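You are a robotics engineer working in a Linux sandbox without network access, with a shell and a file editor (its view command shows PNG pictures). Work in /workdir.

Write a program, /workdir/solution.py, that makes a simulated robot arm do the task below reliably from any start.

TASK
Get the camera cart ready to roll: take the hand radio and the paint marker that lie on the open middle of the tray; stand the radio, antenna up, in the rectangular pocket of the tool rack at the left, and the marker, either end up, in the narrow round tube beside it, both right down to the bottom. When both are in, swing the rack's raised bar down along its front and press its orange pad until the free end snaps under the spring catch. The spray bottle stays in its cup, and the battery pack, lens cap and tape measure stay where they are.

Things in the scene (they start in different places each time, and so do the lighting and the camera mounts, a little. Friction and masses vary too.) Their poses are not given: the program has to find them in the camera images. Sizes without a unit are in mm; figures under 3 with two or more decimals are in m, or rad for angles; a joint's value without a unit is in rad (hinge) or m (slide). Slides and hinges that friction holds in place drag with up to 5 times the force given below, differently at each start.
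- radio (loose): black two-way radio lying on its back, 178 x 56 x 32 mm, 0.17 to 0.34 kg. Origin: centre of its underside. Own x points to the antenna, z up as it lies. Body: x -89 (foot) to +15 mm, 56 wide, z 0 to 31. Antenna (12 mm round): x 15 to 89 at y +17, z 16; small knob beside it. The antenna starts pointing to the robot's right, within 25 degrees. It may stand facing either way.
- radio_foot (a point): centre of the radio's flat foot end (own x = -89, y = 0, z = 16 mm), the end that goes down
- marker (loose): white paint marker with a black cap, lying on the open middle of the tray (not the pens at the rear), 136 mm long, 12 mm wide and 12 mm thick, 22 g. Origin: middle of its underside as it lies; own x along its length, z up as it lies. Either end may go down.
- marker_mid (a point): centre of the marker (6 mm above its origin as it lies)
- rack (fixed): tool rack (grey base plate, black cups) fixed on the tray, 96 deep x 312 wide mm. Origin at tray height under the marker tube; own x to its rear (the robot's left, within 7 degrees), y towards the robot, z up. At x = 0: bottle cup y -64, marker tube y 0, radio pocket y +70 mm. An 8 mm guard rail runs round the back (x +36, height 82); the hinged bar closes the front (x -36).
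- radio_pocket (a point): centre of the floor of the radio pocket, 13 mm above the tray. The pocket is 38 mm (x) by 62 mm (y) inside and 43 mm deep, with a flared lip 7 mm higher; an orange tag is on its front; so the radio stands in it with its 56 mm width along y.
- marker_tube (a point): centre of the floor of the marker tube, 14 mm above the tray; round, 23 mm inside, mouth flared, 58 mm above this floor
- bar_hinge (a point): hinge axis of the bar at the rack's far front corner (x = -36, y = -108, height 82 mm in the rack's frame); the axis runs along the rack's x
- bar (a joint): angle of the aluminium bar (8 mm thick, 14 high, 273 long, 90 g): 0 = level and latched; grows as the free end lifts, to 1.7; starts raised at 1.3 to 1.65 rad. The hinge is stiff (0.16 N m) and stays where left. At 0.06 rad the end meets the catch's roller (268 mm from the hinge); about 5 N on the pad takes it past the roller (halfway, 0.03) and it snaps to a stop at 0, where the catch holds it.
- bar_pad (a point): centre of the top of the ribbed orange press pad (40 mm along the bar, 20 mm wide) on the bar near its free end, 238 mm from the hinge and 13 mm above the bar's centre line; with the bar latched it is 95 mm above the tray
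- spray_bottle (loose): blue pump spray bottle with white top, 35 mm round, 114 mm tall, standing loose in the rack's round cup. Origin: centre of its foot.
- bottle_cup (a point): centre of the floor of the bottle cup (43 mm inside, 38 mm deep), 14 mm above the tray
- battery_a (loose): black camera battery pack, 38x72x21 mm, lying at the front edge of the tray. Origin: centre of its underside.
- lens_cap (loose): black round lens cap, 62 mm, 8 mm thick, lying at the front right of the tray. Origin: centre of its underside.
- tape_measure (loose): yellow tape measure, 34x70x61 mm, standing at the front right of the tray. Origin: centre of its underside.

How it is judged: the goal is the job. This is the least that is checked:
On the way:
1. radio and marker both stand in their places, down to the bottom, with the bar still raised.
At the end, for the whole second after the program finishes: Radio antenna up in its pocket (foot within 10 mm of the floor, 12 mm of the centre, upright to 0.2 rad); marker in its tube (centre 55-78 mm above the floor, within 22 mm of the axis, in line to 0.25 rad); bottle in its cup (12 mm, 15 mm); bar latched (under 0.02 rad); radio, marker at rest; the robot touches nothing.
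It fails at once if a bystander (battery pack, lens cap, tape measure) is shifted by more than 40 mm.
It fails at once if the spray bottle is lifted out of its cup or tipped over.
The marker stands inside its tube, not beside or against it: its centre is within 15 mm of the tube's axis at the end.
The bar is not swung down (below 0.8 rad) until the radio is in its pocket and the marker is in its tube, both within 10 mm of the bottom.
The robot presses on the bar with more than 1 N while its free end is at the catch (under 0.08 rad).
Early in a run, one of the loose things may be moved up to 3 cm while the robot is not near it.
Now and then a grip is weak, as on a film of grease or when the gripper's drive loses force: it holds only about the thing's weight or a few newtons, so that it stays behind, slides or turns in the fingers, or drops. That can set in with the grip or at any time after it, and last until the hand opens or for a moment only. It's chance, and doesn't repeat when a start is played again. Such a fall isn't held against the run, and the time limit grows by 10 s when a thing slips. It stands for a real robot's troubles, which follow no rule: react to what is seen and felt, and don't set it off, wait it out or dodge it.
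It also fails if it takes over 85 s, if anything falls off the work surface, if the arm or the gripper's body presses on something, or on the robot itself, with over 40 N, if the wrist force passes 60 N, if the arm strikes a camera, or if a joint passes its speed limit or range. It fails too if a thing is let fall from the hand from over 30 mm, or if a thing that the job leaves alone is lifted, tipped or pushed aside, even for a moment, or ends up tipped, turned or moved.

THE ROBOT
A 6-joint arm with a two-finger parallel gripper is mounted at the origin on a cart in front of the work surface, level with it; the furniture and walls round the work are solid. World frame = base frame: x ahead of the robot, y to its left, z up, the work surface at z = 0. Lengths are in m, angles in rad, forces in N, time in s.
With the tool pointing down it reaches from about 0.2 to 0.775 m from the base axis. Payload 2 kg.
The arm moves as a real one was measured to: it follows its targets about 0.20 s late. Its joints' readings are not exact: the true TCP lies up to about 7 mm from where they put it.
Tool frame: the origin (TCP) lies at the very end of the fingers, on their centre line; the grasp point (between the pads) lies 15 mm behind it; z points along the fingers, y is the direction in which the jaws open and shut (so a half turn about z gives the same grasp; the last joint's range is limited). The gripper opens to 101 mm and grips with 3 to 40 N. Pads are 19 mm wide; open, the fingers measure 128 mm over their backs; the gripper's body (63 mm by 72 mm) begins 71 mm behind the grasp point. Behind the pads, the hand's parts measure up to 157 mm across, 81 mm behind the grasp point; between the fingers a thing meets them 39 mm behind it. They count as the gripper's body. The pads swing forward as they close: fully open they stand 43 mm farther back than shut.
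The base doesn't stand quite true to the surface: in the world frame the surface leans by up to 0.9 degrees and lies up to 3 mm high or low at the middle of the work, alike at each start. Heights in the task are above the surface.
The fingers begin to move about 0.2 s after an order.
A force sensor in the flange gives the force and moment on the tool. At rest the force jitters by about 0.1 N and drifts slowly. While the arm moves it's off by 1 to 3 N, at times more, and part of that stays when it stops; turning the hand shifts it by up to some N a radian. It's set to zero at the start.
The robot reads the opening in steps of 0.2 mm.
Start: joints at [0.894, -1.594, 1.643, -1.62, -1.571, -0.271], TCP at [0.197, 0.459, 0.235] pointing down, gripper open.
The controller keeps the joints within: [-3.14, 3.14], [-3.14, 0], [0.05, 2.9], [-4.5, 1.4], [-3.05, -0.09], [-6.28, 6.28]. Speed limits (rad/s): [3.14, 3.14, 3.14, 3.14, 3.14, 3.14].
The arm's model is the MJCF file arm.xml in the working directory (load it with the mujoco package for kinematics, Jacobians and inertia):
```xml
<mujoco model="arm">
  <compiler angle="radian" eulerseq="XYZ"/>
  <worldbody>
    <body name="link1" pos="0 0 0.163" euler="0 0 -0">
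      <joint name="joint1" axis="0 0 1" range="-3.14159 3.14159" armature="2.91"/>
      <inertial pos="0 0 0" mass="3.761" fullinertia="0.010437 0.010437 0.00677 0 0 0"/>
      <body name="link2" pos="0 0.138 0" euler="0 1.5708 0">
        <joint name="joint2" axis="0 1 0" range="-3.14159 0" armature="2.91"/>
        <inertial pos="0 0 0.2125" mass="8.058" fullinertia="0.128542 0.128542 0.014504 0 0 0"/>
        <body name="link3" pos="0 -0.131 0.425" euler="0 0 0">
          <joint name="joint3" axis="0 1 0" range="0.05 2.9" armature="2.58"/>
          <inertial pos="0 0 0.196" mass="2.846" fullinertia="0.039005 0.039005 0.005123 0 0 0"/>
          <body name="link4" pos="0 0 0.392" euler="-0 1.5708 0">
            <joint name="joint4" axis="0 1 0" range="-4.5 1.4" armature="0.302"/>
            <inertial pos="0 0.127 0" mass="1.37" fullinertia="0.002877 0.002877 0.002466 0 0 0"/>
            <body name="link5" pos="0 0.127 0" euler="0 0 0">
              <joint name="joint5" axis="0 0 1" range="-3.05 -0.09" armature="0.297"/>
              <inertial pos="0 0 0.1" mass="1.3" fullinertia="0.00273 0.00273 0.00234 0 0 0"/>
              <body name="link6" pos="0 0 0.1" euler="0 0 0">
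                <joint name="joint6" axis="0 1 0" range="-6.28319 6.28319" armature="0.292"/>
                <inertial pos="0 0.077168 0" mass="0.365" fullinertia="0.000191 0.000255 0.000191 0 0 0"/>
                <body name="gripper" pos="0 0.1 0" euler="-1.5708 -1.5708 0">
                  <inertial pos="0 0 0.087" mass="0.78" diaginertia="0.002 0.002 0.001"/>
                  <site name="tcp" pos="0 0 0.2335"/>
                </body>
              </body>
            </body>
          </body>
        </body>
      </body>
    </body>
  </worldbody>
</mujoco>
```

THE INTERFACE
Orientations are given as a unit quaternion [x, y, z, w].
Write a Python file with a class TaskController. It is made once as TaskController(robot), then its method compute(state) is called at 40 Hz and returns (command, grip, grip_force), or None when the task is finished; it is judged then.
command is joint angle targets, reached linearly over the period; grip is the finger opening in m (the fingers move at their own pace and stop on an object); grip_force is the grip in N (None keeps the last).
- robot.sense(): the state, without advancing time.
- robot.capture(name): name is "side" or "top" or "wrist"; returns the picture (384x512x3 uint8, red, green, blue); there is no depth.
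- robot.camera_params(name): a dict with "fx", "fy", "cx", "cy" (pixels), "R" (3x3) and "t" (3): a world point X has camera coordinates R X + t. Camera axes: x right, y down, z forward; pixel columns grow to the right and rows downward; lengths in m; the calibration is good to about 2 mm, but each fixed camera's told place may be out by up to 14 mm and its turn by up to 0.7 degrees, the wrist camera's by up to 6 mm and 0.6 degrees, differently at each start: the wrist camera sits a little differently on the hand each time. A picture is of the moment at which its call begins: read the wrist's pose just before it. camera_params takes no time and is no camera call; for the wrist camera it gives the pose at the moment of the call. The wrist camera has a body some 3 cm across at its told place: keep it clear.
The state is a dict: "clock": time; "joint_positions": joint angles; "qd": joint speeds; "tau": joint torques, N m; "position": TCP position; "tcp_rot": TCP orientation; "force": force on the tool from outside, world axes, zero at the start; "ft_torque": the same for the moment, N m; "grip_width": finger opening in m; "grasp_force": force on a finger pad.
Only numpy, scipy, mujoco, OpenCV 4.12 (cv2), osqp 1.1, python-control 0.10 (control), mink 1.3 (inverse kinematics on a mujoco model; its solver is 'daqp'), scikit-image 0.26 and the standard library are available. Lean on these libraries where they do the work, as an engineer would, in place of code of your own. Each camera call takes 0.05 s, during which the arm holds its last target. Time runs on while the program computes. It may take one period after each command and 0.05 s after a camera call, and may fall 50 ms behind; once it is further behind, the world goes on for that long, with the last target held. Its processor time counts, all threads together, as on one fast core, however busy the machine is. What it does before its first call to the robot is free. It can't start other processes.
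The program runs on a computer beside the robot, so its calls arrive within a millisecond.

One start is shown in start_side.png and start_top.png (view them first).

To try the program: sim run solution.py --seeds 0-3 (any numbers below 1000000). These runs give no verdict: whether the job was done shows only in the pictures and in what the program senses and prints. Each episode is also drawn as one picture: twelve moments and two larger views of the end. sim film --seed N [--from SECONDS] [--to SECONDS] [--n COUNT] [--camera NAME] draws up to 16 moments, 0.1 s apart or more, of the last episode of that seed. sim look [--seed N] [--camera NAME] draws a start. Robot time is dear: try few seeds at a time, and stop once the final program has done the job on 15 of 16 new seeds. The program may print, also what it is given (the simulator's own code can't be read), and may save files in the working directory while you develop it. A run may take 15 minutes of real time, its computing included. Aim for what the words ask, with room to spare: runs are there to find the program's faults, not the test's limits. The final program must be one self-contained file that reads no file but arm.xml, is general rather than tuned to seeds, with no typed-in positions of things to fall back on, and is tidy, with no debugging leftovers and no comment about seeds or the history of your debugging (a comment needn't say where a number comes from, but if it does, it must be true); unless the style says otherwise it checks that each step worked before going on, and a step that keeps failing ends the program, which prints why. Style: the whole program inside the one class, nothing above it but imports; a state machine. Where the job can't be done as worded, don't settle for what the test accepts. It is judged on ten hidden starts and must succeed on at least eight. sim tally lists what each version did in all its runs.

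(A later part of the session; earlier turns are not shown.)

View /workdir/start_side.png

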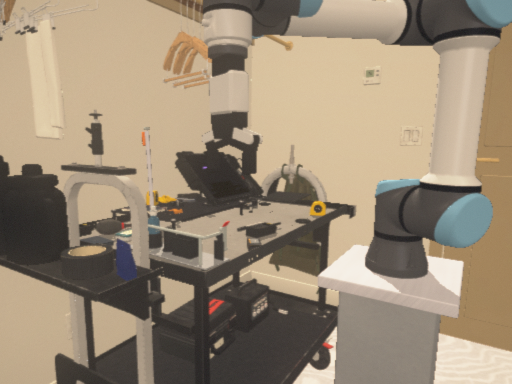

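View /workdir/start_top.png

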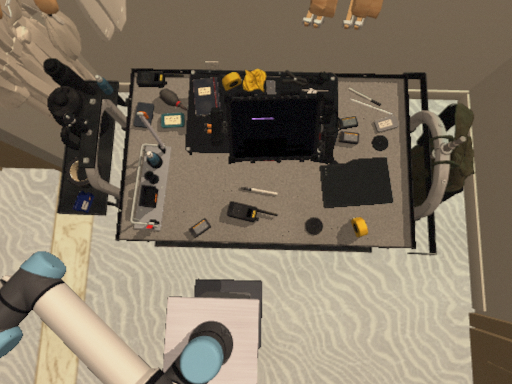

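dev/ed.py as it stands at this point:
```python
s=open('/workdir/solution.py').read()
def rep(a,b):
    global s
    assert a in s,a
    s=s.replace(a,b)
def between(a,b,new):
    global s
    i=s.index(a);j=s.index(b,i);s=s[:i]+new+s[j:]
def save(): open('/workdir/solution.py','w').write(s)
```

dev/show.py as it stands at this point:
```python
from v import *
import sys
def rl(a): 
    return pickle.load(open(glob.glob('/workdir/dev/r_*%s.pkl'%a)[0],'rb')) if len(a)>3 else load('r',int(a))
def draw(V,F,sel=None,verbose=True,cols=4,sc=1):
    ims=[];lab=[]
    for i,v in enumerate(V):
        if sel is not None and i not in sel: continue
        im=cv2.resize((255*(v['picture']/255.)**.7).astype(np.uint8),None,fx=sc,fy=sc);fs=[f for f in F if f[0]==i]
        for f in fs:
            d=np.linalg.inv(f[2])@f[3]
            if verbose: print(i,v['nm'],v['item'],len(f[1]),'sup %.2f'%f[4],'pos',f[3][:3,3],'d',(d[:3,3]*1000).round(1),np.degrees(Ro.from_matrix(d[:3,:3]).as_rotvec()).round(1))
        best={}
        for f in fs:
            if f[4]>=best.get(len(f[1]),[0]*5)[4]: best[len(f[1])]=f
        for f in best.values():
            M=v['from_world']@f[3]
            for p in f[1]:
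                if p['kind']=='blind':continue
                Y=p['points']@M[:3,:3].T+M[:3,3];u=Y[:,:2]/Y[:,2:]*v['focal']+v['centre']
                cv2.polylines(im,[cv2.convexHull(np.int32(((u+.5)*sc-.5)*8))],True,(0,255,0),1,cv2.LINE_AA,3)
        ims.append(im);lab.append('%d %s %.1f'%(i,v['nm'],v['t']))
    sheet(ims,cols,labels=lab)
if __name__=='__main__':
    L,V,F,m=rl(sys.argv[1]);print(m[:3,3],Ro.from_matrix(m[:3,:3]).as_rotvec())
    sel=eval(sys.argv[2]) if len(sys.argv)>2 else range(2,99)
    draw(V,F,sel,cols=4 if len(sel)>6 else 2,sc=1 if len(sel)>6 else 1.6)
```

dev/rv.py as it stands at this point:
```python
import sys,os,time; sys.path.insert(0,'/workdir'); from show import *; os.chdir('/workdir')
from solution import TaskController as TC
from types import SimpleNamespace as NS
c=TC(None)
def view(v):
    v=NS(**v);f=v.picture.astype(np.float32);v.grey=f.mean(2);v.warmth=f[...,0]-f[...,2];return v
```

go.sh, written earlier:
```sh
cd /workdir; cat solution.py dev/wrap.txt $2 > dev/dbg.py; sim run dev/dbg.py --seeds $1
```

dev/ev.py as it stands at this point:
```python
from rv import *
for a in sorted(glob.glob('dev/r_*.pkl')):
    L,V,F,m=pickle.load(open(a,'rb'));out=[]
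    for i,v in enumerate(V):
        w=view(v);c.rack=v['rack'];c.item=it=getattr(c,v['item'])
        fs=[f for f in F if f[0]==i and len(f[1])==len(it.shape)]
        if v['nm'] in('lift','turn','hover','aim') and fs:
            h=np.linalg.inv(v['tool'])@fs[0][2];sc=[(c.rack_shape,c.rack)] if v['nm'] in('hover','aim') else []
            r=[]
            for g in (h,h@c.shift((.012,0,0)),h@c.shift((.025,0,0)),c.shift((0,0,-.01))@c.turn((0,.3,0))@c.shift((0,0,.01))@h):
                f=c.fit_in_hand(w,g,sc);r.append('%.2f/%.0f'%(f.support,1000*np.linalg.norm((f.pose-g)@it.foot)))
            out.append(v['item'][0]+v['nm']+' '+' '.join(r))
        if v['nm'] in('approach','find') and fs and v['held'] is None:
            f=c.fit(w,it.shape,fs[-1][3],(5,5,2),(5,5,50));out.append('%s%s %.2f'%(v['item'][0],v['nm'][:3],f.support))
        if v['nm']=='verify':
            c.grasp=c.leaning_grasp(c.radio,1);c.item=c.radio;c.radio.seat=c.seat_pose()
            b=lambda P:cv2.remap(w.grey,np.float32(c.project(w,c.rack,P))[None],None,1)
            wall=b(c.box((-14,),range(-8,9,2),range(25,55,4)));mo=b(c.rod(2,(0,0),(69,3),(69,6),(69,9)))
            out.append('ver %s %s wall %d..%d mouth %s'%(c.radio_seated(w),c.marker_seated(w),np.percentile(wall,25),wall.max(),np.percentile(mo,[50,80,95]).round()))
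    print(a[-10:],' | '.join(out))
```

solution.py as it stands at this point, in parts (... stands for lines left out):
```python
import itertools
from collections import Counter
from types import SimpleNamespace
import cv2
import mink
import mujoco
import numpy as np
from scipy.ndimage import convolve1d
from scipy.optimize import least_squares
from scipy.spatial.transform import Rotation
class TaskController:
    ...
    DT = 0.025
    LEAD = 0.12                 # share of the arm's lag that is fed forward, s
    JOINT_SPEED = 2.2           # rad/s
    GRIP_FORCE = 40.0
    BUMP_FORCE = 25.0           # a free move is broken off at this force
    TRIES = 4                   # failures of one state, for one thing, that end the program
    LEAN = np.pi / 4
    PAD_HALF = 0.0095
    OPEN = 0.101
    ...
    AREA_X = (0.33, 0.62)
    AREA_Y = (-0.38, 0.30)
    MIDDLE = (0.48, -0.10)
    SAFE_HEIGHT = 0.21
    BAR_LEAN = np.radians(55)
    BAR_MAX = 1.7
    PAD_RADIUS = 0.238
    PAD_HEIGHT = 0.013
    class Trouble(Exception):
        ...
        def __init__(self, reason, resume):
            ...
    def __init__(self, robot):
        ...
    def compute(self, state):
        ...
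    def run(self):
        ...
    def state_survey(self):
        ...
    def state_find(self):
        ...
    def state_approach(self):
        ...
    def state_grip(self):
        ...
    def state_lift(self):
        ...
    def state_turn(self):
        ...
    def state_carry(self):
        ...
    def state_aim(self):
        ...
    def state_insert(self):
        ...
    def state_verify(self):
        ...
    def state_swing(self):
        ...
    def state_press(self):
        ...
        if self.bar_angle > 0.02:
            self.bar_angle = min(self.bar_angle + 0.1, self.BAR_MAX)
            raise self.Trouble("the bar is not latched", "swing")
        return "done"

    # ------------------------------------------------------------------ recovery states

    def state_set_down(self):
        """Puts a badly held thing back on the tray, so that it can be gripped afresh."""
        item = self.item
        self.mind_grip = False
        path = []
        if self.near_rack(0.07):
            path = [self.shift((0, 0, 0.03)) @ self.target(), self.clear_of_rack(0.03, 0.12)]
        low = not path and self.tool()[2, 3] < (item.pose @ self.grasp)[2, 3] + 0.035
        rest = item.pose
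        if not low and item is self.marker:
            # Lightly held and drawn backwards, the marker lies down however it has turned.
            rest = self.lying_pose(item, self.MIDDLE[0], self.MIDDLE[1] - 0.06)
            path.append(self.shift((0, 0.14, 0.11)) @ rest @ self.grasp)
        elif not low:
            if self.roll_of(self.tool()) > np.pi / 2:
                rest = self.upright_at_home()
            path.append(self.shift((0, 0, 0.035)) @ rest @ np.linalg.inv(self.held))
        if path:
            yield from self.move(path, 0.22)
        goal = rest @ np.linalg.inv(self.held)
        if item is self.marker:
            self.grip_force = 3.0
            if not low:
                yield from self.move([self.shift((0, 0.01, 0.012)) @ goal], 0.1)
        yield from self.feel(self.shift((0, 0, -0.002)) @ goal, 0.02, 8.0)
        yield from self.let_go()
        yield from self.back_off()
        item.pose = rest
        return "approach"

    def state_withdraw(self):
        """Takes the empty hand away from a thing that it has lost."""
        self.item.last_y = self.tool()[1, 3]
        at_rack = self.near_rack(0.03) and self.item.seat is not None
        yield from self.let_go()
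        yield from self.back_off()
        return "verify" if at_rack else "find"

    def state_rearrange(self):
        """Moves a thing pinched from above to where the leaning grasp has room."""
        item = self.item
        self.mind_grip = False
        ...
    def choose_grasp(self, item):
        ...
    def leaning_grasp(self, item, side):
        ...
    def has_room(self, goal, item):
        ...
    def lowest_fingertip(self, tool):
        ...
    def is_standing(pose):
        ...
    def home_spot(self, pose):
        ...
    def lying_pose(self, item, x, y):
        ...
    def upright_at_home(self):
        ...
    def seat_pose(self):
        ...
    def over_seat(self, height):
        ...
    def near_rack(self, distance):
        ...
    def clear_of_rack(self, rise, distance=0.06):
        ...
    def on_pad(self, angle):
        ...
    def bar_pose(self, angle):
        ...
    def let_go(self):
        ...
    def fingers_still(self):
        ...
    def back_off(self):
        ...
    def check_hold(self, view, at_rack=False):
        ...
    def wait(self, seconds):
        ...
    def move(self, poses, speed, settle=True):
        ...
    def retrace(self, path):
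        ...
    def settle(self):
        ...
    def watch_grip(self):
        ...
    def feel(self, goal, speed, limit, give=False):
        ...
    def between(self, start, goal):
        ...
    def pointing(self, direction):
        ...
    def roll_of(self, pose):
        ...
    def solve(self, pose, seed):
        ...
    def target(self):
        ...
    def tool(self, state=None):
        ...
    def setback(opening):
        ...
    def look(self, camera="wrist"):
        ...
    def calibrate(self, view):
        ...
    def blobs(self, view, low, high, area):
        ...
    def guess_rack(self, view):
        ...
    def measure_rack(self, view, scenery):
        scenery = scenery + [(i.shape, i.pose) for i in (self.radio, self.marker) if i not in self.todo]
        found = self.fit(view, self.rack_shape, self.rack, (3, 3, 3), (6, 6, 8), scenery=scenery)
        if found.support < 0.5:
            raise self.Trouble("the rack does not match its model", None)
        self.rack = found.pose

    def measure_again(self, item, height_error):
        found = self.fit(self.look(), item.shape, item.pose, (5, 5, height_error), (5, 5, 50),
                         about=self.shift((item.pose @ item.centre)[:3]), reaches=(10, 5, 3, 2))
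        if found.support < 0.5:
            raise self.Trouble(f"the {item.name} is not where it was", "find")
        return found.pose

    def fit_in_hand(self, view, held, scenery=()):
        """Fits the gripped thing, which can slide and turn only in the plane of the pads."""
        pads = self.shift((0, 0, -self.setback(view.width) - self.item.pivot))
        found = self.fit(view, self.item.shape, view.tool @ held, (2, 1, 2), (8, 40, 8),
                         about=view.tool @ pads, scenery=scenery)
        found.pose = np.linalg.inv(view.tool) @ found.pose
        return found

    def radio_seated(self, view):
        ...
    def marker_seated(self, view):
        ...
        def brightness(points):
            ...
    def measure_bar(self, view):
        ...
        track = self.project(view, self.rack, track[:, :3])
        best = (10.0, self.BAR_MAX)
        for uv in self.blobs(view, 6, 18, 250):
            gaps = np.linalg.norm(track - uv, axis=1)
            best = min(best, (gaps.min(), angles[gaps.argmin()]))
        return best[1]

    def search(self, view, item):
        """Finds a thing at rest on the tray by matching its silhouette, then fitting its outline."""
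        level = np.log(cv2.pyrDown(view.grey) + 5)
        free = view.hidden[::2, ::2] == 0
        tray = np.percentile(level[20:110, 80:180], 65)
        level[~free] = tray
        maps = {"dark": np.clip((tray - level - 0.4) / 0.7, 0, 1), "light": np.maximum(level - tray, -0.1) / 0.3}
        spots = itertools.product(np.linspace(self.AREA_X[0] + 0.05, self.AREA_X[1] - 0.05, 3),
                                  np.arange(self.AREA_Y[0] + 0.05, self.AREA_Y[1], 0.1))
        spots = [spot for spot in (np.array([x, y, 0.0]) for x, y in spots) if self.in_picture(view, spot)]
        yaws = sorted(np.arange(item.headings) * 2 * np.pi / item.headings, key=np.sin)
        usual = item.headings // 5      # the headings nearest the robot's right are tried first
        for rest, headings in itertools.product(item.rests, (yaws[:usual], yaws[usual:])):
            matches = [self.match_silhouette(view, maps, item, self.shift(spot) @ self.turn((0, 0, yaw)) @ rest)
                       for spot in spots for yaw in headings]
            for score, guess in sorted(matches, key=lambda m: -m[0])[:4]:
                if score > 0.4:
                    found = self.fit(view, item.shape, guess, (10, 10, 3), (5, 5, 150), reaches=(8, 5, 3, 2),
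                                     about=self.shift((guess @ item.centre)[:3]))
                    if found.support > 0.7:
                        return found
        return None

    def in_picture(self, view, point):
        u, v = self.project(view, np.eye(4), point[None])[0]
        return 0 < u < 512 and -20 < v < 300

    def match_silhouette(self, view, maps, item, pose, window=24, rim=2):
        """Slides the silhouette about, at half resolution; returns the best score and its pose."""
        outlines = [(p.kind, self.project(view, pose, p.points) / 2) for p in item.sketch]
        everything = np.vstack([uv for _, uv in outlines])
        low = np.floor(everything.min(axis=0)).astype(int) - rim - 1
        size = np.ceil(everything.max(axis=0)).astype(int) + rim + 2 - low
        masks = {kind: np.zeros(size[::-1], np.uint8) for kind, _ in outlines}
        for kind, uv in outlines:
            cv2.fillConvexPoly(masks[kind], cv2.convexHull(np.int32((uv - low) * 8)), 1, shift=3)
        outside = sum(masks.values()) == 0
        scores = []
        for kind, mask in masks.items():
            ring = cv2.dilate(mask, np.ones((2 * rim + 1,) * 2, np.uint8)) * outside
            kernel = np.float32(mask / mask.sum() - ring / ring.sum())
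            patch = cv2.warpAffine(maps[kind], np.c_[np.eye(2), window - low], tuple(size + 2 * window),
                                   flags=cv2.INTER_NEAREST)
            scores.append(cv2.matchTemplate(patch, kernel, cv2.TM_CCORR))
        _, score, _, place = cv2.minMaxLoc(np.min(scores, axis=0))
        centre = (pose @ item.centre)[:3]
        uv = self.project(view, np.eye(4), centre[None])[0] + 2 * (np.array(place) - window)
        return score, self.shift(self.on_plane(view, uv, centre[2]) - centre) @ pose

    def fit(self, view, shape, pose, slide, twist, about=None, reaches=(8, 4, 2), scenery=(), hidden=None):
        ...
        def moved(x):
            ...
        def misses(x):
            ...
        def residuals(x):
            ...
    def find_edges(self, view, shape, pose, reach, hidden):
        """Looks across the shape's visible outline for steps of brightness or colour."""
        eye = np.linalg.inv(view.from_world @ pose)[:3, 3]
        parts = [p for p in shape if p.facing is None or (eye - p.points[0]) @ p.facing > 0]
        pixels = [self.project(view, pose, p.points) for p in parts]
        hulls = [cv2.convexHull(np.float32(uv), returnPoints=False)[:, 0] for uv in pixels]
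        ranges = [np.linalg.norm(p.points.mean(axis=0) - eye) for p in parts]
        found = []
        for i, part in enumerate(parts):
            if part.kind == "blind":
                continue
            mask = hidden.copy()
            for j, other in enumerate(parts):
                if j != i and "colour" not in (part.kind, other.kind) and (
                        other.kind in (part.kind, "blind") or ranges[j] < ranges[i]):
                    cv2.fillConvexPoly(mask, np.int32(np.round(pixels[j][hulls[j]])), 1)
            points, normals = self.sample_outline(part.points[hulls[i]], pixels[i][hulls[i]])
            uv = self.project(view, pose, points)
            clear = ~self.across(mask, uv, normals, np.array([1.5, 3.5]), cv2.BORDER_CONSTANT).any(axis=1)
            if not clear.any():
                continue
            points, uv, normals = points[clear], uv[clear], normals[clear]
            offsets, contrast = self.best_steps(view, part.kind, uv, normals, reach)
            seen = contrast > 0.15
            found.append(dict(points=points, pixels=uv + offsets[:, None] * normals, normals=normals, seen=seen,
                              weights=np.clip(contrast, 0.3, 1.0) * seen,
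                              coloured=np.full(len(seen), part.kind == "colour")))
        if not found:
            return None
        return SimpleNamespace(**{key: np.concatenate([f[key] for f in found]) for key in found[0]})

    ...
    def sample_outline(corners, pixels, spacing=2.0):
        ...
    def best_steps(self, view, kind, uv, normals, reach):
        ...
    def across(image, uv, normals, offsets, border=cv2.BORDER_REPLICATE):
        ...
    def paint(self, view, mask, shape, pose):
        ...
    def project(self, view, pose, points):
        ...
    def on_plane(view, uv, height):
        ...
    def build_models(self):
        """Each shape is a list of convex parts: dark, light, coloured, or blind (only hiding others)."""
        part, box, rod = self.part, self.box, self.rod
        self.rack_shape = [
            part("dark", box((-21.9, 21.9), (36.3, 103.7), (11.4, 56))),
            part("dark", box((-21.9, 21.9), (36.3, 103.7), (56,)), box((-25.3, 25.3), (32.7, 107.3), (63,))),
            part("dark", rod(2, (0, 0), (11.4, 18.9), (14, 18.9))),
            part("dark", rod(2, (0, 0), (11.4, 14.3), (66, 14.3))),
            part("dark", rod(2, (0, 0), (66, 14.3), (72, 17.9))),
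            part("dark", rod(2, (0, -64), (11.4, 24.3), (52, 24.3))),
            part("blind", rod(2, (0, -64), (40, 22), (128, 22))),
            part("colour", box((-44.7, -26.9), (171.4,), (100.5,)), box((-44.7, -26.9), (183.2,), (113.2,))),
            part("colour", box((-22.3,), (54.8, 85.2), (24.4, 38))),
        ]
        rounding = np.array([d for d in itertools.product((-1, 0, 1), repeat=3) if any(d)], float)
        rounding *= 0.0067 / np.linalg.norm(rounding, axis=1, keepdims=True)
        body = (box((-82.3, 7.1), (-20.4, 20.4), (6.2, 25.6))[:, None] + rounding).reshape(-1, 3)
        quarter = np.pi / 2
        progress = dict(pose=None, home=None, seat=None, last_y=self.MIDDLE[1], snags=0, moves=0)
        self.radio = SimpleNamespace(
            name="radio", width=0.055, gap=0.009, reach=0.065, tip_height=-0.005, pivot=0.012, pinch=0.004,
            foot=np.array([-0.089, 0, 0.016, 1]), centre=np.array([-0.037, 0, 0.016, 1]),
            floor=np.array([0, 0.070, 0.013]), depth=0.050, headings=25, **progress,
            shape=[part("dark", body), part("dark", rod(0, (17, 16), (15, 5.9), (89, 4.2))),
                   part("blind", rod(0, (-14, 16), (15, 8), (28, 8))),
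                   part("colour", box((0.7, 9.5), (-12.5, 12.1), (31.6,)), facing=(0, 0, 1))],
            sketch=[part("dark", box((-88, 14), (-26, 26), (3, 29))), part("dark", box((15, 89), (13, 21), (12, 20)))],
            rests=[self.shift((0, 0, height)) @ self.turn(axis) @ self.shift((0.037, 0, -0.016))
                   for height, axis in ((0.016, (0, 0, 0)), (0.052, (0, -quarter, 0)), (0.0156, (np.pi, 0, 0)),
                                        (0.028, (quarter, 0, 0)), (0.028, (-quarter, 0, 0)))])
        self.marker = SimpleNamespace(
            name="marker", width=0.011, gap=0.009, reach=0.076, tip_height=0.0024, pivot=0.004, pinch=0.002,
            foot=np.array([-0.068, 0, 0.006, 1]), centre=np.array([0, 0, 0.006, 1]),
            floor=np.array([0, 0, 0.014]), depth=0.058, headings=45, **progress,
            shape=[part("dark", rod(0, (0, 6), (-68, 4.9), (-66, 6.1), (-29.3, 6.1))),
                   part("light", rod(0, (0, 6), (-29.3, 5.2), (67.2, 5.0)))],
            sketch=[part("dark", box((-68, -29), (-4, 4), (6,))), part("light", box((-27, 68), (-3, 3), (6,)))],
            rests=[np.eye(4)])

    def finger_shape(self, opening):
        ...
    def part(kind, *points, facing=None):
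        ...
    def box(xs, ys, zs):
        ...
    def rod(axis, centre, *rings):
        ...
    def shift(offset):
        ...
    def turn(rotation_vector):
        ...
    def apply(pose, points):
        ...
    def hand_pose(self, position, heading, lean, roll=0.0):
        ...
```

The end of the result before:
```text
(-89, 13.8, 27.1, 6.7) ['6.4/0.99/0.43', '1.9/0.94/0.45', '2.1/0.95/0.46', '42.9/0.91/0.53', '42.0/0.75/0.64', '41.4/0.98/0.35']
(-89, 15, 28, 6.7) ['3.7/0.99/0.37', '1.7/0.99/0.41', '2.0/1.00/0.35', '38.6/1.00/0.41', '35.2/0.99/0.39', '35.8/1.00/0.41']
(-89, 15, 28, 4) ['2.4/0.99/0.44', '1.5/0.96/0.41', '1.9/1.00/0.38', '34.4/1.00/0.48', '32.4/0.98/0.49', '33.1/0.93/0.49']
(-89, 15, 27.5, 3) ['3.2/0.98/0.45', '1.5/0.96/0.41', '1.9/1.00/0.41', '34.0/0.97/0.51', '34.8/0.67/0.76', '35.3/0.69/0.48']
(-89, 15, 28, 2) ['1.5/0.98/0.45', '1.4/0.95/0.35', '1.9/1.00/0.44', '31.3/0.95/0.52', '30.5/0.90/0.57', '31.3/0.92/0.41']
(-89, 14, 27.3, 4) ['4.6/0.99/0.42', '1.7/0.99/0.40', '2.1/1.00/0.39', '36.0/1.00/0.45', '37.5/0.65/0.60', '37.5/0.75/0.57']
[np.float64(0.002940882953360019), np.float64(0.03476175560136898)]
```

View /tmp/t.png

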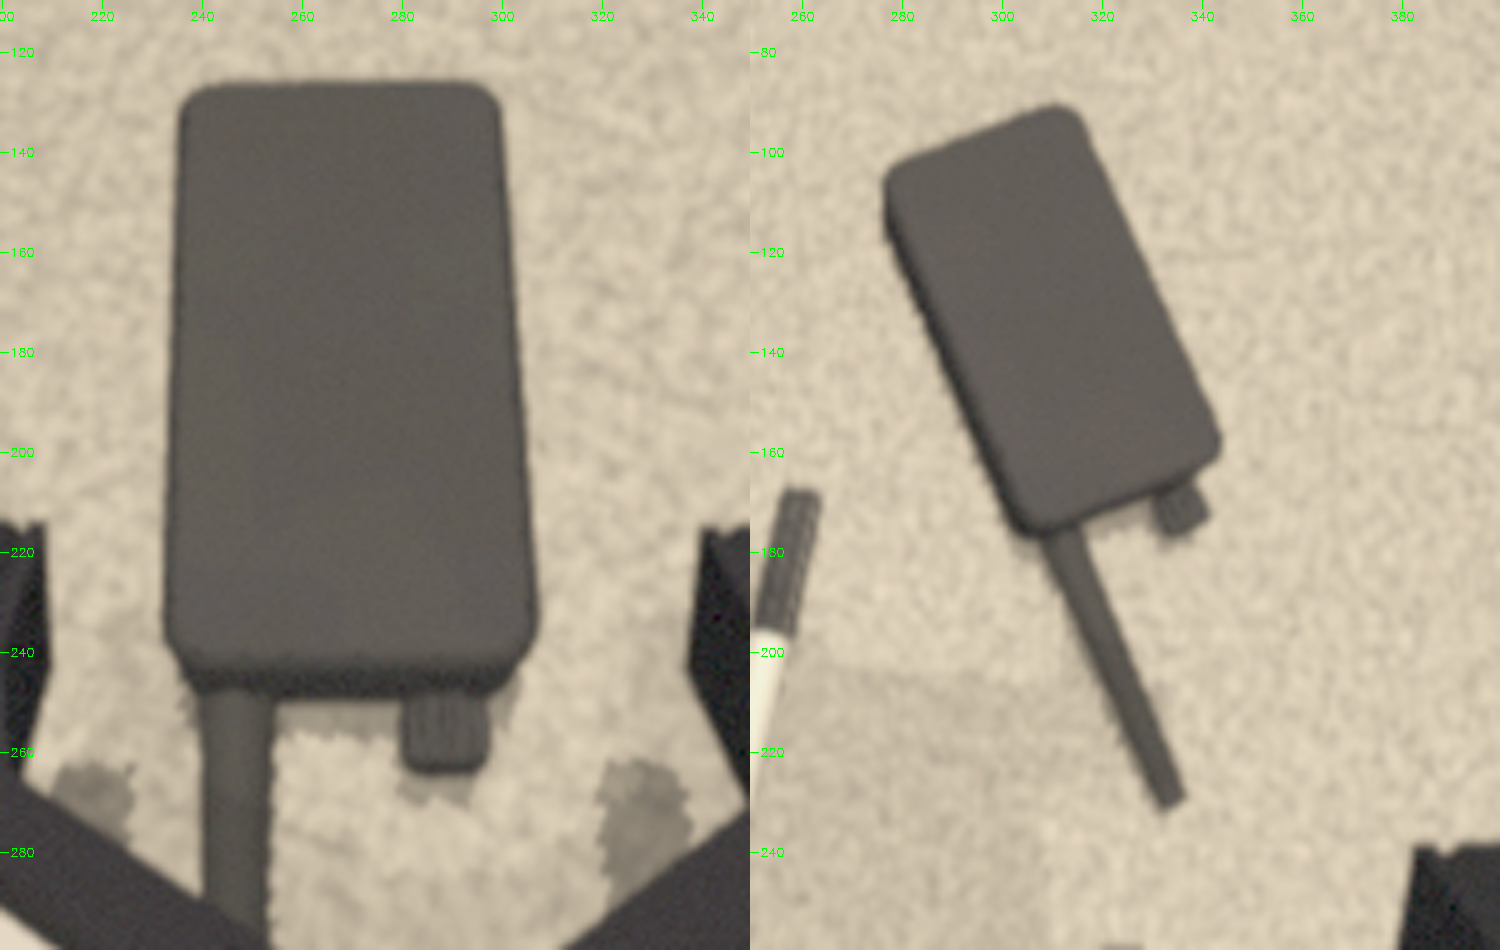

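```bash
cd /workdir/dev; python - <<'E'
from ed import *
between("        rounding *= 0.0067","        quarter =",'''        rounding /= np.linalg.norm(rounding, axis=1, keepdims=True)
        face = box((-82.3, 7.1), (-20.4, 20.4), (25.6,))[:, None] + 0.0067 * rounding
        back = box((-83.7, 9.7), (-22.7, 22.7), (5.3,))[:, None] + 0.0053 * rounding
''')
rep('part("dark", body)','part("dark", *face, *back)')
rep("(-68, 4.9), (-66, 6.1)","(-68, 5.3), (-66.5, 6.1)")
between("    def state_set_down(","    def state_withdraw",'''    def state_set_down(self):
        """Puts a badly held thing back on the tray, so that it can be gripped afresh."""
        item = self.item
        self.mind_grip = False
        path = []
        if self.near_rack(0.07):
            path = [self.shift((0, 0, 0.03)) @ self.target(), self.clear_of_rack(0.03, 0.12)]
        rest = item.pose
        if path or self.tool()[2, 3] > (rest @ self.grasp)[2, 3] + 0.035:
            if item is self.marker:
                rest = yield from self.lower_marker(path)
            else:
                if self.roll_of(self.tool()) > np.pi / 2:
                    rest = self.upright_at_home()
                yield from self.move(path + [self.shift((0, 0, 0.028)) @ rest @ np.linalg.inv(self.held)], 0.22)
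        yield from self.feel(self.shift((0, 0, -0.002)) @ rest @ np.linalg.inv(self.held), 0.016, 7.0)
        yield from self.let_go()
        yield from self.back_off()
        item.pose = rest
        return "approach"

    def lower_marker(self, path):
        """Brings the marker down level, however it has turned in the fingers; returns where it will lie."""
        rest = self.lying_pose(self.marker, *self.MIDDLE)
        goal = rest @ np.linalg.inv(self.held)
        yield from self.move(path + [self.shift((0, 0, 0.10)) @ goal], 0.22)
        if self.fit_in_hand(self.look(), self.first_seen).support > 0.5:
            yield from self.move([self.shift((0, 0, 0.015)) @ goal], 0.15)
        elif (yield from self.feel(self.shift((0, 0, 0.008)) @ goal, 0.022, 3.0)):
            # One end is on the tray: lightly held and drawn backwards, the marker lies down.
            self.grip_force = 5.0
            back = self.shift((0, -1.3 * (self.contact[2, 3] - goal[2, 3]), 0))
            yield from self.move([self.shift((0, 0, 0.008)) @ back @ goal], 0.08)
            rest = back @ rest
        return rest

''')
save()
E
cat > inj2.txt <<'E'
_B4=TaskController
class TaskController(_B4):
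    """dev only: first puts each thing down at an awkward pose"""
    def choose_grasp(s,item):
        if item.moves==0 and item.name in AWK:
            x,y,yaw=AWK[item.name]; item.home=s.shift((x,y,0))@s.turn((0,0,yaw))@s.shift((-item.centre[0],0,0))
            g=s.leaning_grasp; s.leaning_grasp=lambda i,side:np.eye(4); super().choose_grasp(item); s.leaning_grasp=g; s.orig=item.pose
            return
        if item.moves==1 and item.name in AWK: item.home=None
        super().choose_grasp(item)
E
cat >> fn.sh <<'E'
awk_(){ (cat inj.txt inj2.txt; echo "PLAN=$3"; echo "AWK=$2") > inj_.txt; sh go.sh $1 dev/inj_.txt; }
E
. ./fn.sh; mv r_*.pkl old; awk_ 10 "dict(radio=(.47,0.0,1.3))" "[('marker','turn',1.3,'open',.12)]"; inj 11 "[('radio','turn',1.25,'open',1.0)]"
```

```text
seed 10: stopped at 85.00 s: out of time (85.0 s, 0.35 s of it while the program computed)
  peaks (forces smoothed over 0.04 s; joint_speed as a share of its limit): {'wrist_N': 23.6, 'joint_speed': 0.71}
  printed:
    32.3 s, grip: the fingers met something beside the radio
    38.1 s, lift: the grip on the radio has gone weak
    inject ('marker', 'turn', 1.3, 'open', 0.12) 61.8
    61.9 s, turn: the grip on the marker has gone weak
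    62.3 s, set_down: the marker has slipped out of the fingers
seed 10 drawn, picture: /workdir/pics/film_31_10.png
1 run
seed 11: ran (42.12 s, 13.97 s of it while the program computed)
  peaks (forces smoothed over 0.04 s; joint_speed as a share of its limit): {'wrist_N': 14.64, 'joint_speed': 0.72}
  printed:
    inject ('radio', 'turn', 1.25, 'open', 1.0) 9.7
    9.8 s, turn: the grip on the radio has gone weak
    12.8 s, approach: the radio is not where it was
    18.9 s, find: the radio is not to be seen on the tray
    25.5 s, find: the radio is not to be seen on the tray
    32.8 s, find: the radio is not to be seen on the tray
    39.5 s, find: the radio is not to be seen on the tray
    Stopped in step 'find': the radio is not to be seen on the tray
    survey 0.0, find 2.0, approach 3.3, grip 4.4, lift 7.8, turn 8.5, set_down 9.8, approach 12.4, find 12.8, find 18.9, find 25.5, find 32.8
    /workdir/dev/r_1799222196366.pkl
seed 11 drawn, picture: /workdir/pics/film_32_11.png
1 run
```

```bash
cd /workdir/dev; python show.py 196366 "[8,9,10,11]" | awk '$6>0.3' | head -40; sim film --seed 10 --from 6 --to 40 --n 16 --camera wrist
```

View /tmp/t.png

View /workdir/pics/film_31_10.png

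```text
9 find radio 4 sup 0.64 pos [ 0.4605 -0.1665  0.0869] d [-2.1  2.1  3.2] [ 0.5  0.  -0. ]
9 find radio 4 sup 0.61 pos [ 0.4594 -0.1635  0.0876] d [-1.4  1.8  3.2] [7.1 0.1 0. ]
9 find radio 4 sup 0.66 pos [ 0.4608 -0.1664  0.0867] d [-2.3 -3.4  0.9] [-13.5  -0.   -0. ]
9 find radio 4 sup 0.46 pos [ 0.4652 -0.1705  0.0881] d [-0.9 -3.4 -0.8] [-9.9  0.  -0. ]
9 find radio 4 sup 0.52 pos [ 0.4669 -0.1352  0.0866] d [-2.4  0.7  1.9] [ 7.8 -0.  -0. ]
9 find radio 4 sup 0.52 pos [ 0.4668 -0.1351  0.0867] d [-2.3 -2.5 -2.5] [-6.4 -0.  -0. ]
9 find radio 4 sup 0.52 pos [ 0.4668 -0.1351  0.0867] d [-2.3 -7.  -1.3] [-20.6  -0.   -0. ]
9 find radio 4 sup 0.55 pos [ 0.4589 -0.1639  0.0883] d [-0.7  4.8  3.4] [19.3  0.   0. ]
9 find radio 4 sup 0.57 pos [ 0.3277 -0.0935  0.0319] d [ 2.3 -0.8 -0.3] [ 0.  -0.  -1.2]
9 find radio 4 sup 0.47 pos [ 0.5204 -0.1713  0.0314] d [ -3.9  -3.4 -10.3] [-0.2 10.2  0. ]
9 find radio 4 sup 0.45 pos [ 0.3571 -0.0944  0.0283] d [ 4.8 -0.3  1.7] [ 0.   0.7 -0. ]
9 find radio 4 sup 0.47 pos [ 0.5203 -0.1716  0.0315] d [ 0.4 -3.5  3.3] [-0.2 -3.9 -0. ]
10 find radio 4 sup 0.35 pos [ 0.4606 -0.1643  0.0869] d [-2.1  0.5  1.9] [1.2 0.  0. ]
10 find radio 4 sup 0.33 pos [ 0.4613 -0.1643  0.0867] d [-2.3 -2.5 -0.4] [-10.6   0.    0. ]
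10 find radio 4 sup 0.42 pos [ 0.4602 -0.1643  0.087 ] d [-2.   3.6  2.3] [14.4  0.  -0. ]
10 find radio 4 sup 0.57 pos [ 0.4654 -0.134   0.0872] d [-1.8 -1.7 -0.5] [-5.3 -0.   0.1]
10 find radio 4 sup 0.33 pos [ 0.4556 -0.1548  0.0894] d [ 0.4 -1.4  2.6] [ 3.   0.  -0.1]
10 find radio 4 sup 0.58 pos [ 0.4653 -0.134   0.0871] d [-1.9 -5.6  0.4] [-19.2   0.    0. ]
10 find radio 4 sup 0.58 pos [ 0.4656 -0.1341  0.0874] d [-1.6  2.3 -0.3] [ 8.6 -0.   0.1]
10 find radio 4 sup 0.61 pos [ 0.3257 -0.1664  0.0324] d [ 0.4 -1.1 -0.8] [ 0.   0.  -1.1]
10 find radio 4 sup 0.41 pos [ 0.3248 -0.2348  0.0282] d [-5.2 -0.2 -2.6] [-0. -2.  0.]
10 find radio 4 sup 0.45 pos [ 0.355  -0.1682  0.0288] d [ 0.  -0.8  4.7] [ 0.   1.5 -0. ]
11 find radio 4 sup 0.34 pos [0.4886 0.1904 0.089 ] d [-0.  -0.4 -3.5] [ 3.5  0.  -0. ]
11 find radio 4 sup 0.35 pos [0.4945 0.2052 0.0896] d [0.6 1.4 9. ] [-8.5  0.  -0. ]
11 find radio 4 sup 0.35 pos [0.6253 0.2056 0.0316] d [-3.5 -1.4  0. ] [ 0. -0. -4.]
11 find radio 4 sup 0.43 pos [0.4452 0.2543 0.0289] d [1.3 0.4 2.7] [ 0.  -0.  -2.1]
11 find radio 4 sup 0.37 pos [0.6647 0.2704 0.0327] d [ 5.8  4.1 -1.1] [0.  0.  5.7]
11 find radio 4 sup 0.37 pos [0.6767 0.2589 0.0306] d [12.7  3.9  1. ] [ 0.  -0.   4.3]
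11 find radio 4 sup 0.38 pos [0.5632 0.1918 0.0282] d [-0.5  0.2  0.1] [-0.   0.1  0. ]
11 find radio 4 sup 0.40 pos [0.5637 0.1922 0.0282] d [0.3 0.2 0.9] [-0.  -0.6 -0. ]
11 find radio 4 sup 0.33 pos [0.4384 0.2283 0.0311] d [ 8.1  3.1 -2.5] [ 0.   2.5 -0. ]
11 find radio 4 sup 0.35 pos [0.5353 0.2077 0.0279] d [ 3.4  0.1 -0.3] [-0.   0.6  0. ]
11 find radio 4 sup 0.36 pos [0.5348 0.2068 0.0281] d [-0.6 -0.1 -1.3] [-0.   0.3  0. ]
11 find radio 4 sup 0.42 pos [0.593  0.2612 0.0278] d [-2.7  0.2 -2.8] [ 0.   5.3 -0. ]
picture: /workdir/dev/pics/part_1_10.png
```

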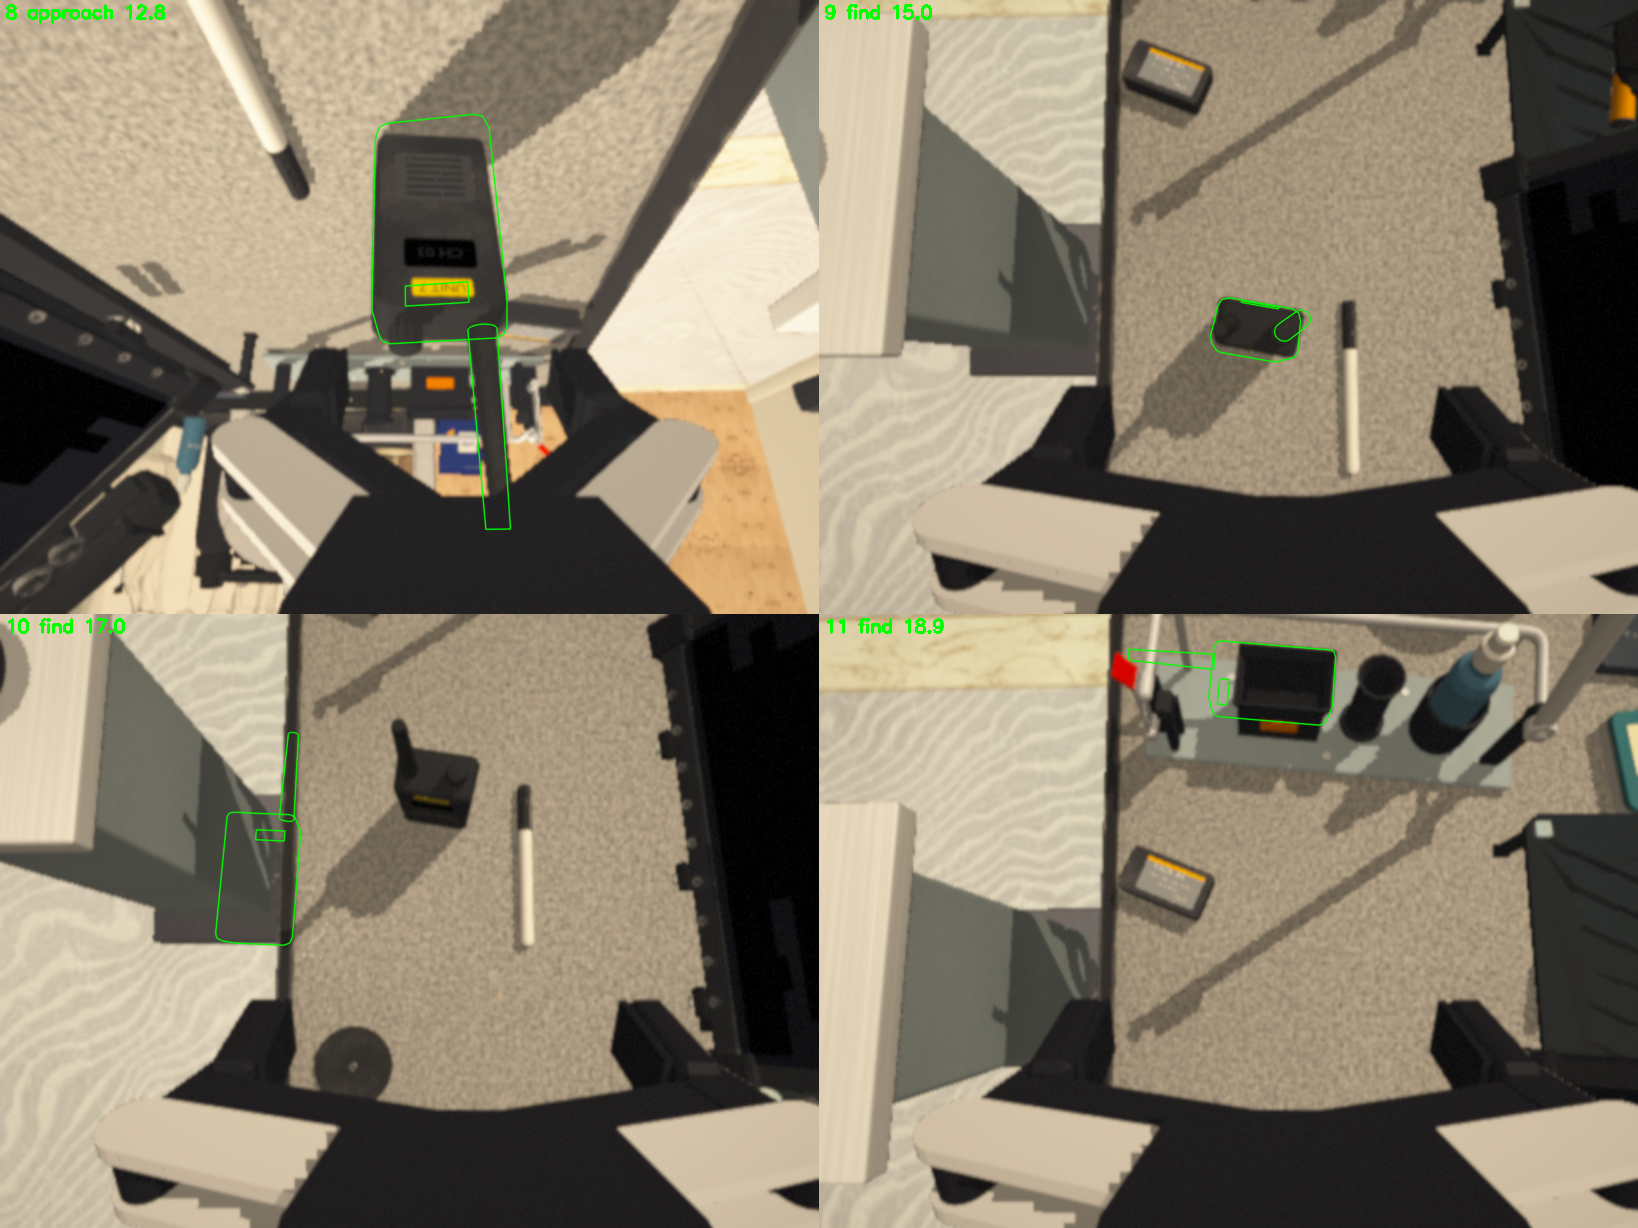

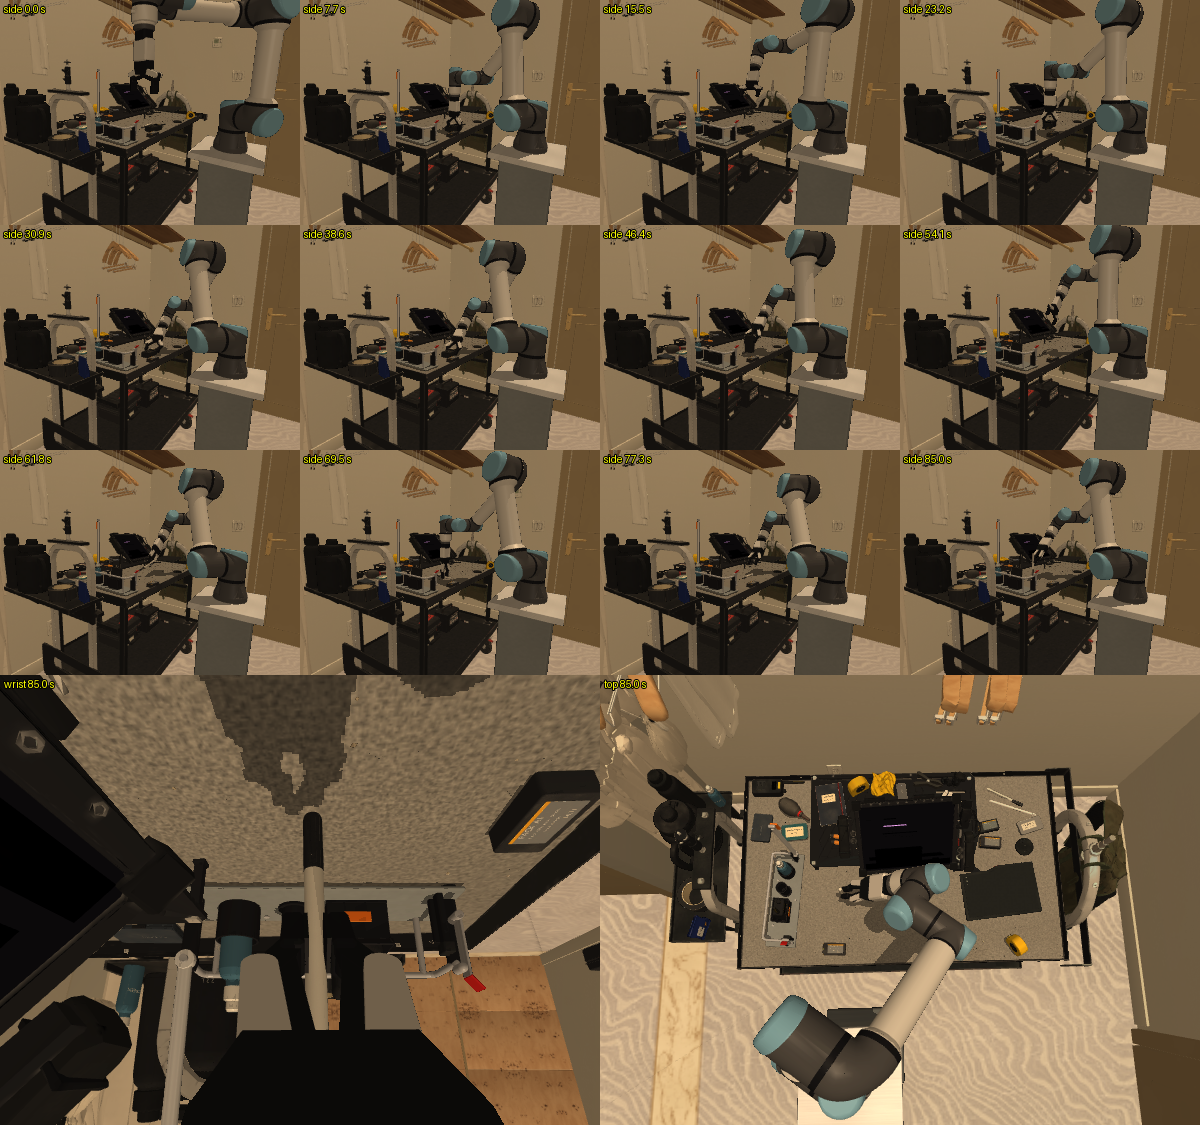

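View /workdir/dev/pics/part_1_10.png

```bash
cd /workdir/dev; python - <<'E'
from ed import *
between("    def search(","    def match_silhouette",'''    def search(self, view, item):
        """Finds a thing at rest on the tray by matching its silhouette, then fitting its outline."""
        level = np.log(cv2.pyrDown(view.grey) + 5)
        area = np.zeros_like(view.hidden)
        self.paint(view, area, [self.part("blind", self.box(self.AREA_X, self.AREA_Y, (0,)) * 1000)], np.eye(4))
        open_tray = ((area > 0) & (view.hidden == 0))[::2, ::2]
        tray = np.percentile(level[open_tray], 65)
        level[view.hidden[::2, ::2] > 0] = tray
        maps = {"dark": np.clip((tray - level - 0.4) / 0.7, 0, 1), "light": np.maximum(level - tray, -0.1) / 0.3}
        spots = self.dark_spots(view, item, (maps["dark"] > 0.6) & open_tray)
        yaws = np.linspace(0, 2 * np.pi, item.headings, endpoint=False)
        best = SimpleNamespace(support=0.0)
        for rest in item.rests:
            def match(spot, yaw, window):
                pose = self.shift((*spot, 0)) @ self.turn((0, 0, yaw)) @ rest
                score, pose = self.match_silhouette(view, maps, item, pose, window)
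                return score, (pose @ item.centre)[:2], yaw, pose

            rough = [max((match(spot, yaw, item.window) for yaw in yaws), key=lambda m: m[0]) for spot in spots]
            for _, spot, _, _ in sorted(rough, key=lambda m: -m[0])[:2]:
                for score, _, _, guess in sorted((match(spot, yaw, 6) for yaw in yaws), key=lambda m: -m[0])[:3]:
                    if score < 0.4:
                        break
                    found = self.fit(view, item.shape, guess, (10, 10, 3), (5, 5, 150), reaches=(8, 5, 3, 2),
                                     about=self.shift((guess @ item.centre)[:3]))
                    if found.support > best.support and self.in_area(found.pose @ item.centre):
                        best = found
                    if best.support > 0.88:
                        return best
        return best if best.support > 0.7 else None

    def dark_spots(self, view, item, dark):
        """Tray positions of the dark patches that are as thick as the thing's black part."""
        depth = cv2.distanceTransform(dark.astype(np.uint8), cv2.DIST_L2, 3)
        spots = []
        while len(spots) < 10 and depth.max() > item.dark_depth:
            _, thickness, _, place = cv2.minMaxLoc(depth)
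            spots.append(self.on_plane(view, 2.0 * np.array(place), item.centre[2])[:2])
            cv2.circle(depth, place, int(thickness) + 14, 0, -1)
        return spots

    def in_area(self, point):
        return self.AREA_X[0] < point[0] < self.AREA_X[1] and self.AREA_Y[0] < point[1] < self.AREA_Y[1]

''')
rep("pose, window=24, rim=2)","pose, window, rim=2)")
rep("headings=25, **progress","headings=24, window=12, dark_depth=4,\n            **progress")
rep("headings=45, **progress","headings=48, window=32, dark_depth=0.9,\n            **progress")
rep("if p.facing is None or (eye - p.points[0]) @ p.facing > 0]","if p.facing is None or (eye - p.points[0]) @ p.facing > 0.45 * np.linalg.norm(eye - p.points[0])]")
rep("parts = [p for p in shape if p.facing","parts = [p for p in shape\n                 if p.facing")
between("    def measure_again(","    def fit_in_hand",'''    def measure_again(self, item, height_error):
        """Fits the thing where it was last seen; `height_error` is in mm."""
        view = self.look()
        for reaches in ((10, 5, 3, 2), (24, 14, 8, 4, 2)):
            found = self.fit(view, item.shape, item.pose, (8, 8, height_error), (5, 5, 100),
                             about=self.shift((item.pose @ item.centre)[:3]), reaches=reaches)
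            if found.support > 0.55:
                return found.pose
        raise self.Trouble(f"the {item.name} is not where it was", "find")

''')
save()
E
cat > ev4.py <<'E'
from rv import *
for a in sorted(glob.glob('dev/r_*.pkl')+glob.glob('dev/old/r_*.pkl')):
    L,V,F,m=pickle.load(open(a,'rb'));out=[];seen=set()
    for i,v in enumerate(V):
        k=(v['item'],round(v['tool'][1,3],2))
        if v['nm']=='find' and abs(v['tool'][2,3]-.21)<.003 and k not in seen:
            seen.add(k);t=time.time();f=c.search(view(v),getattr(c,v['item']))
            out.append('%s %s %.1fs'%(v['item'][0],'-' if f is None else '%.2f (%.3f %.3f %.3f)'%(f.support,*f.pose[:3,3]),time.time()-t))
    print(a[-10:],' | '.join(out))
E
OMP_NUM_THREADS=1 python ev4.py
```

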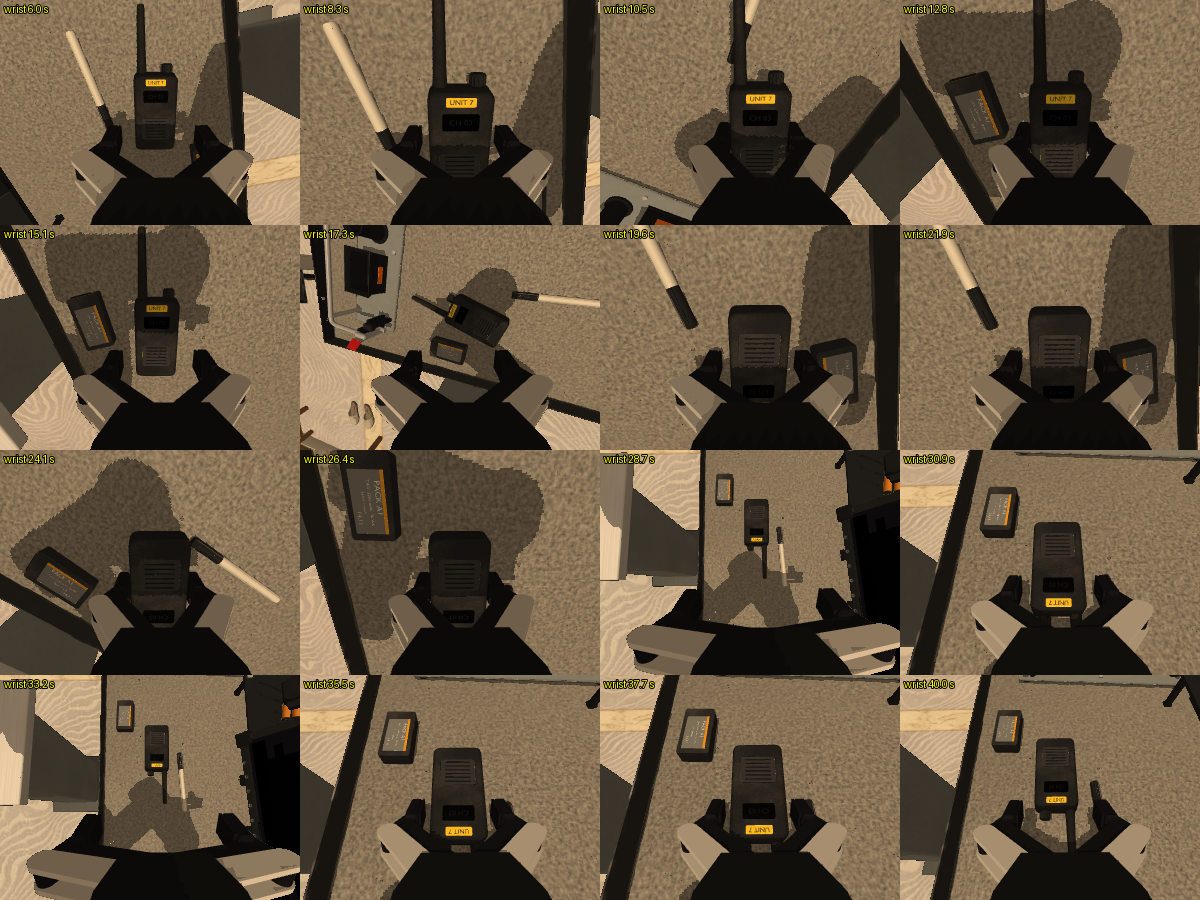

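```text
905012.pkl r 0.99 (0.539 -0.137 0.001) 0.2s
080549.pkl 
447971.pkl r 0.99 (0.539 -0.137 0.000) 0.2s | m - 1.2s
667805.pkl r 1.00 (0.447 -0.222 -0.001) 0.3s | r 1.00 (0.437 -0.241 -0.000) 0.3s | m 1.00 (0.537 -0.122 0.000) 0.8s
681214.pkl r 0.96 (0.553 -0.207 0.001) 0.3s | m 1.00 (0.444 -0.104 -0.000) 1.2s | m - 1.0s | m - 1.0s
789399.pkl r 0.99 (0.557 -0.111 -0.001) 0.2s | m 0.98 (0.439 -0.096 -0.000) 1.0s
859675.pkl r 0.93 (0.538 -0.148 -0.001) 0.7s | m - 2.3s | m 0.99 (0.447 -0.211 -0.000) 1.4s
861794.pkl r 1.00 (0.452 -0.155 -0.002) 0.4s | m 1.00 (0.538 -0.122 -0.000) 1.4s
862567.pkl r 1.00 (0.531 -0.097 -0.000) 0.2s | m 1.00 (0.449 -0.210 0.001) 0.8s
473645.pkl r 1.00 (0.451 -0.166 -0.002) 0.4s
480018.pkl r 0.99 (0.552 -0.195 0.001) 0.3s
488722.pkl r 1.00 (0.444 -0.100 -0.002) 0.3s
499176.pkl r 0.99 (0.518 -0.096 0.002) 0.7s
565842.pkl r 1.00 (0.460 -0.165 -0.002) 0.4s
587779.pkl r 1.00 (0.471 -0.104 -0.002) 0.4s
601611.pkl r 1.00 (0.452 -0.096 -0.000) 0.2s
603966.pkl r - 1.0s
913267.pkl r 1.00 (0.444 -0.100 -0.002) 0.3s | m 0.99 (0.526 -0.116 -0.000) 1.2s
122528.pkl r 0.99 (0.518 -0.096 0.002) 0.3s | m 0.93 (0.440 -0.167 0.000) 1.1s
124112.pkl r 0.99 (0.552 -0.195 0.001) 0.2s | m 0.97 (0.441 -0.163 0.000) 1.1s
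227678.pkl r 1.00 (0.451 -0.166 -0.002) 0.3s | m 0.93 (0.561 -0.159 -0.000) 1.3s
466969.pkl r 1.00 (0.452 -0.096 -0.000) 0.2s | m 0.94 (0.549 -0.187 0.001) 1.0s
470184.pkl r 1.00 (0.460 -0.165 -0.002) 0.4s | m 1.00 (0.545 -0.189 -0.000) 1.2s
491850.pkl r - 1.4s | m - 1.3s | m 0.92 (0.524 -0.122 -0.000) 1.5s
538490.pkl r 1.00 (0.471 -0.104 -0.002) 0.3s | m 0.98 (0.533 -0.192 0.000) 1.2s
136373.pkl r 1.00 (0.451 -0.166 -0.000) 0.3s | m 0.92 (0.561 -0.159 0.000) 1.2s | m 0.96 (0.554 -0.037 0.001) 1.2s
443947.pkl r 0.99 (0.552 -0.195 0.002) 0.3s | m 0.92 (0.441 -0.163 0.000) 1.2s
196366.pkl r 1.00 (0.460 -0.165 -0.000) 0.3s | r - 2.4s | r - 4.1s
```

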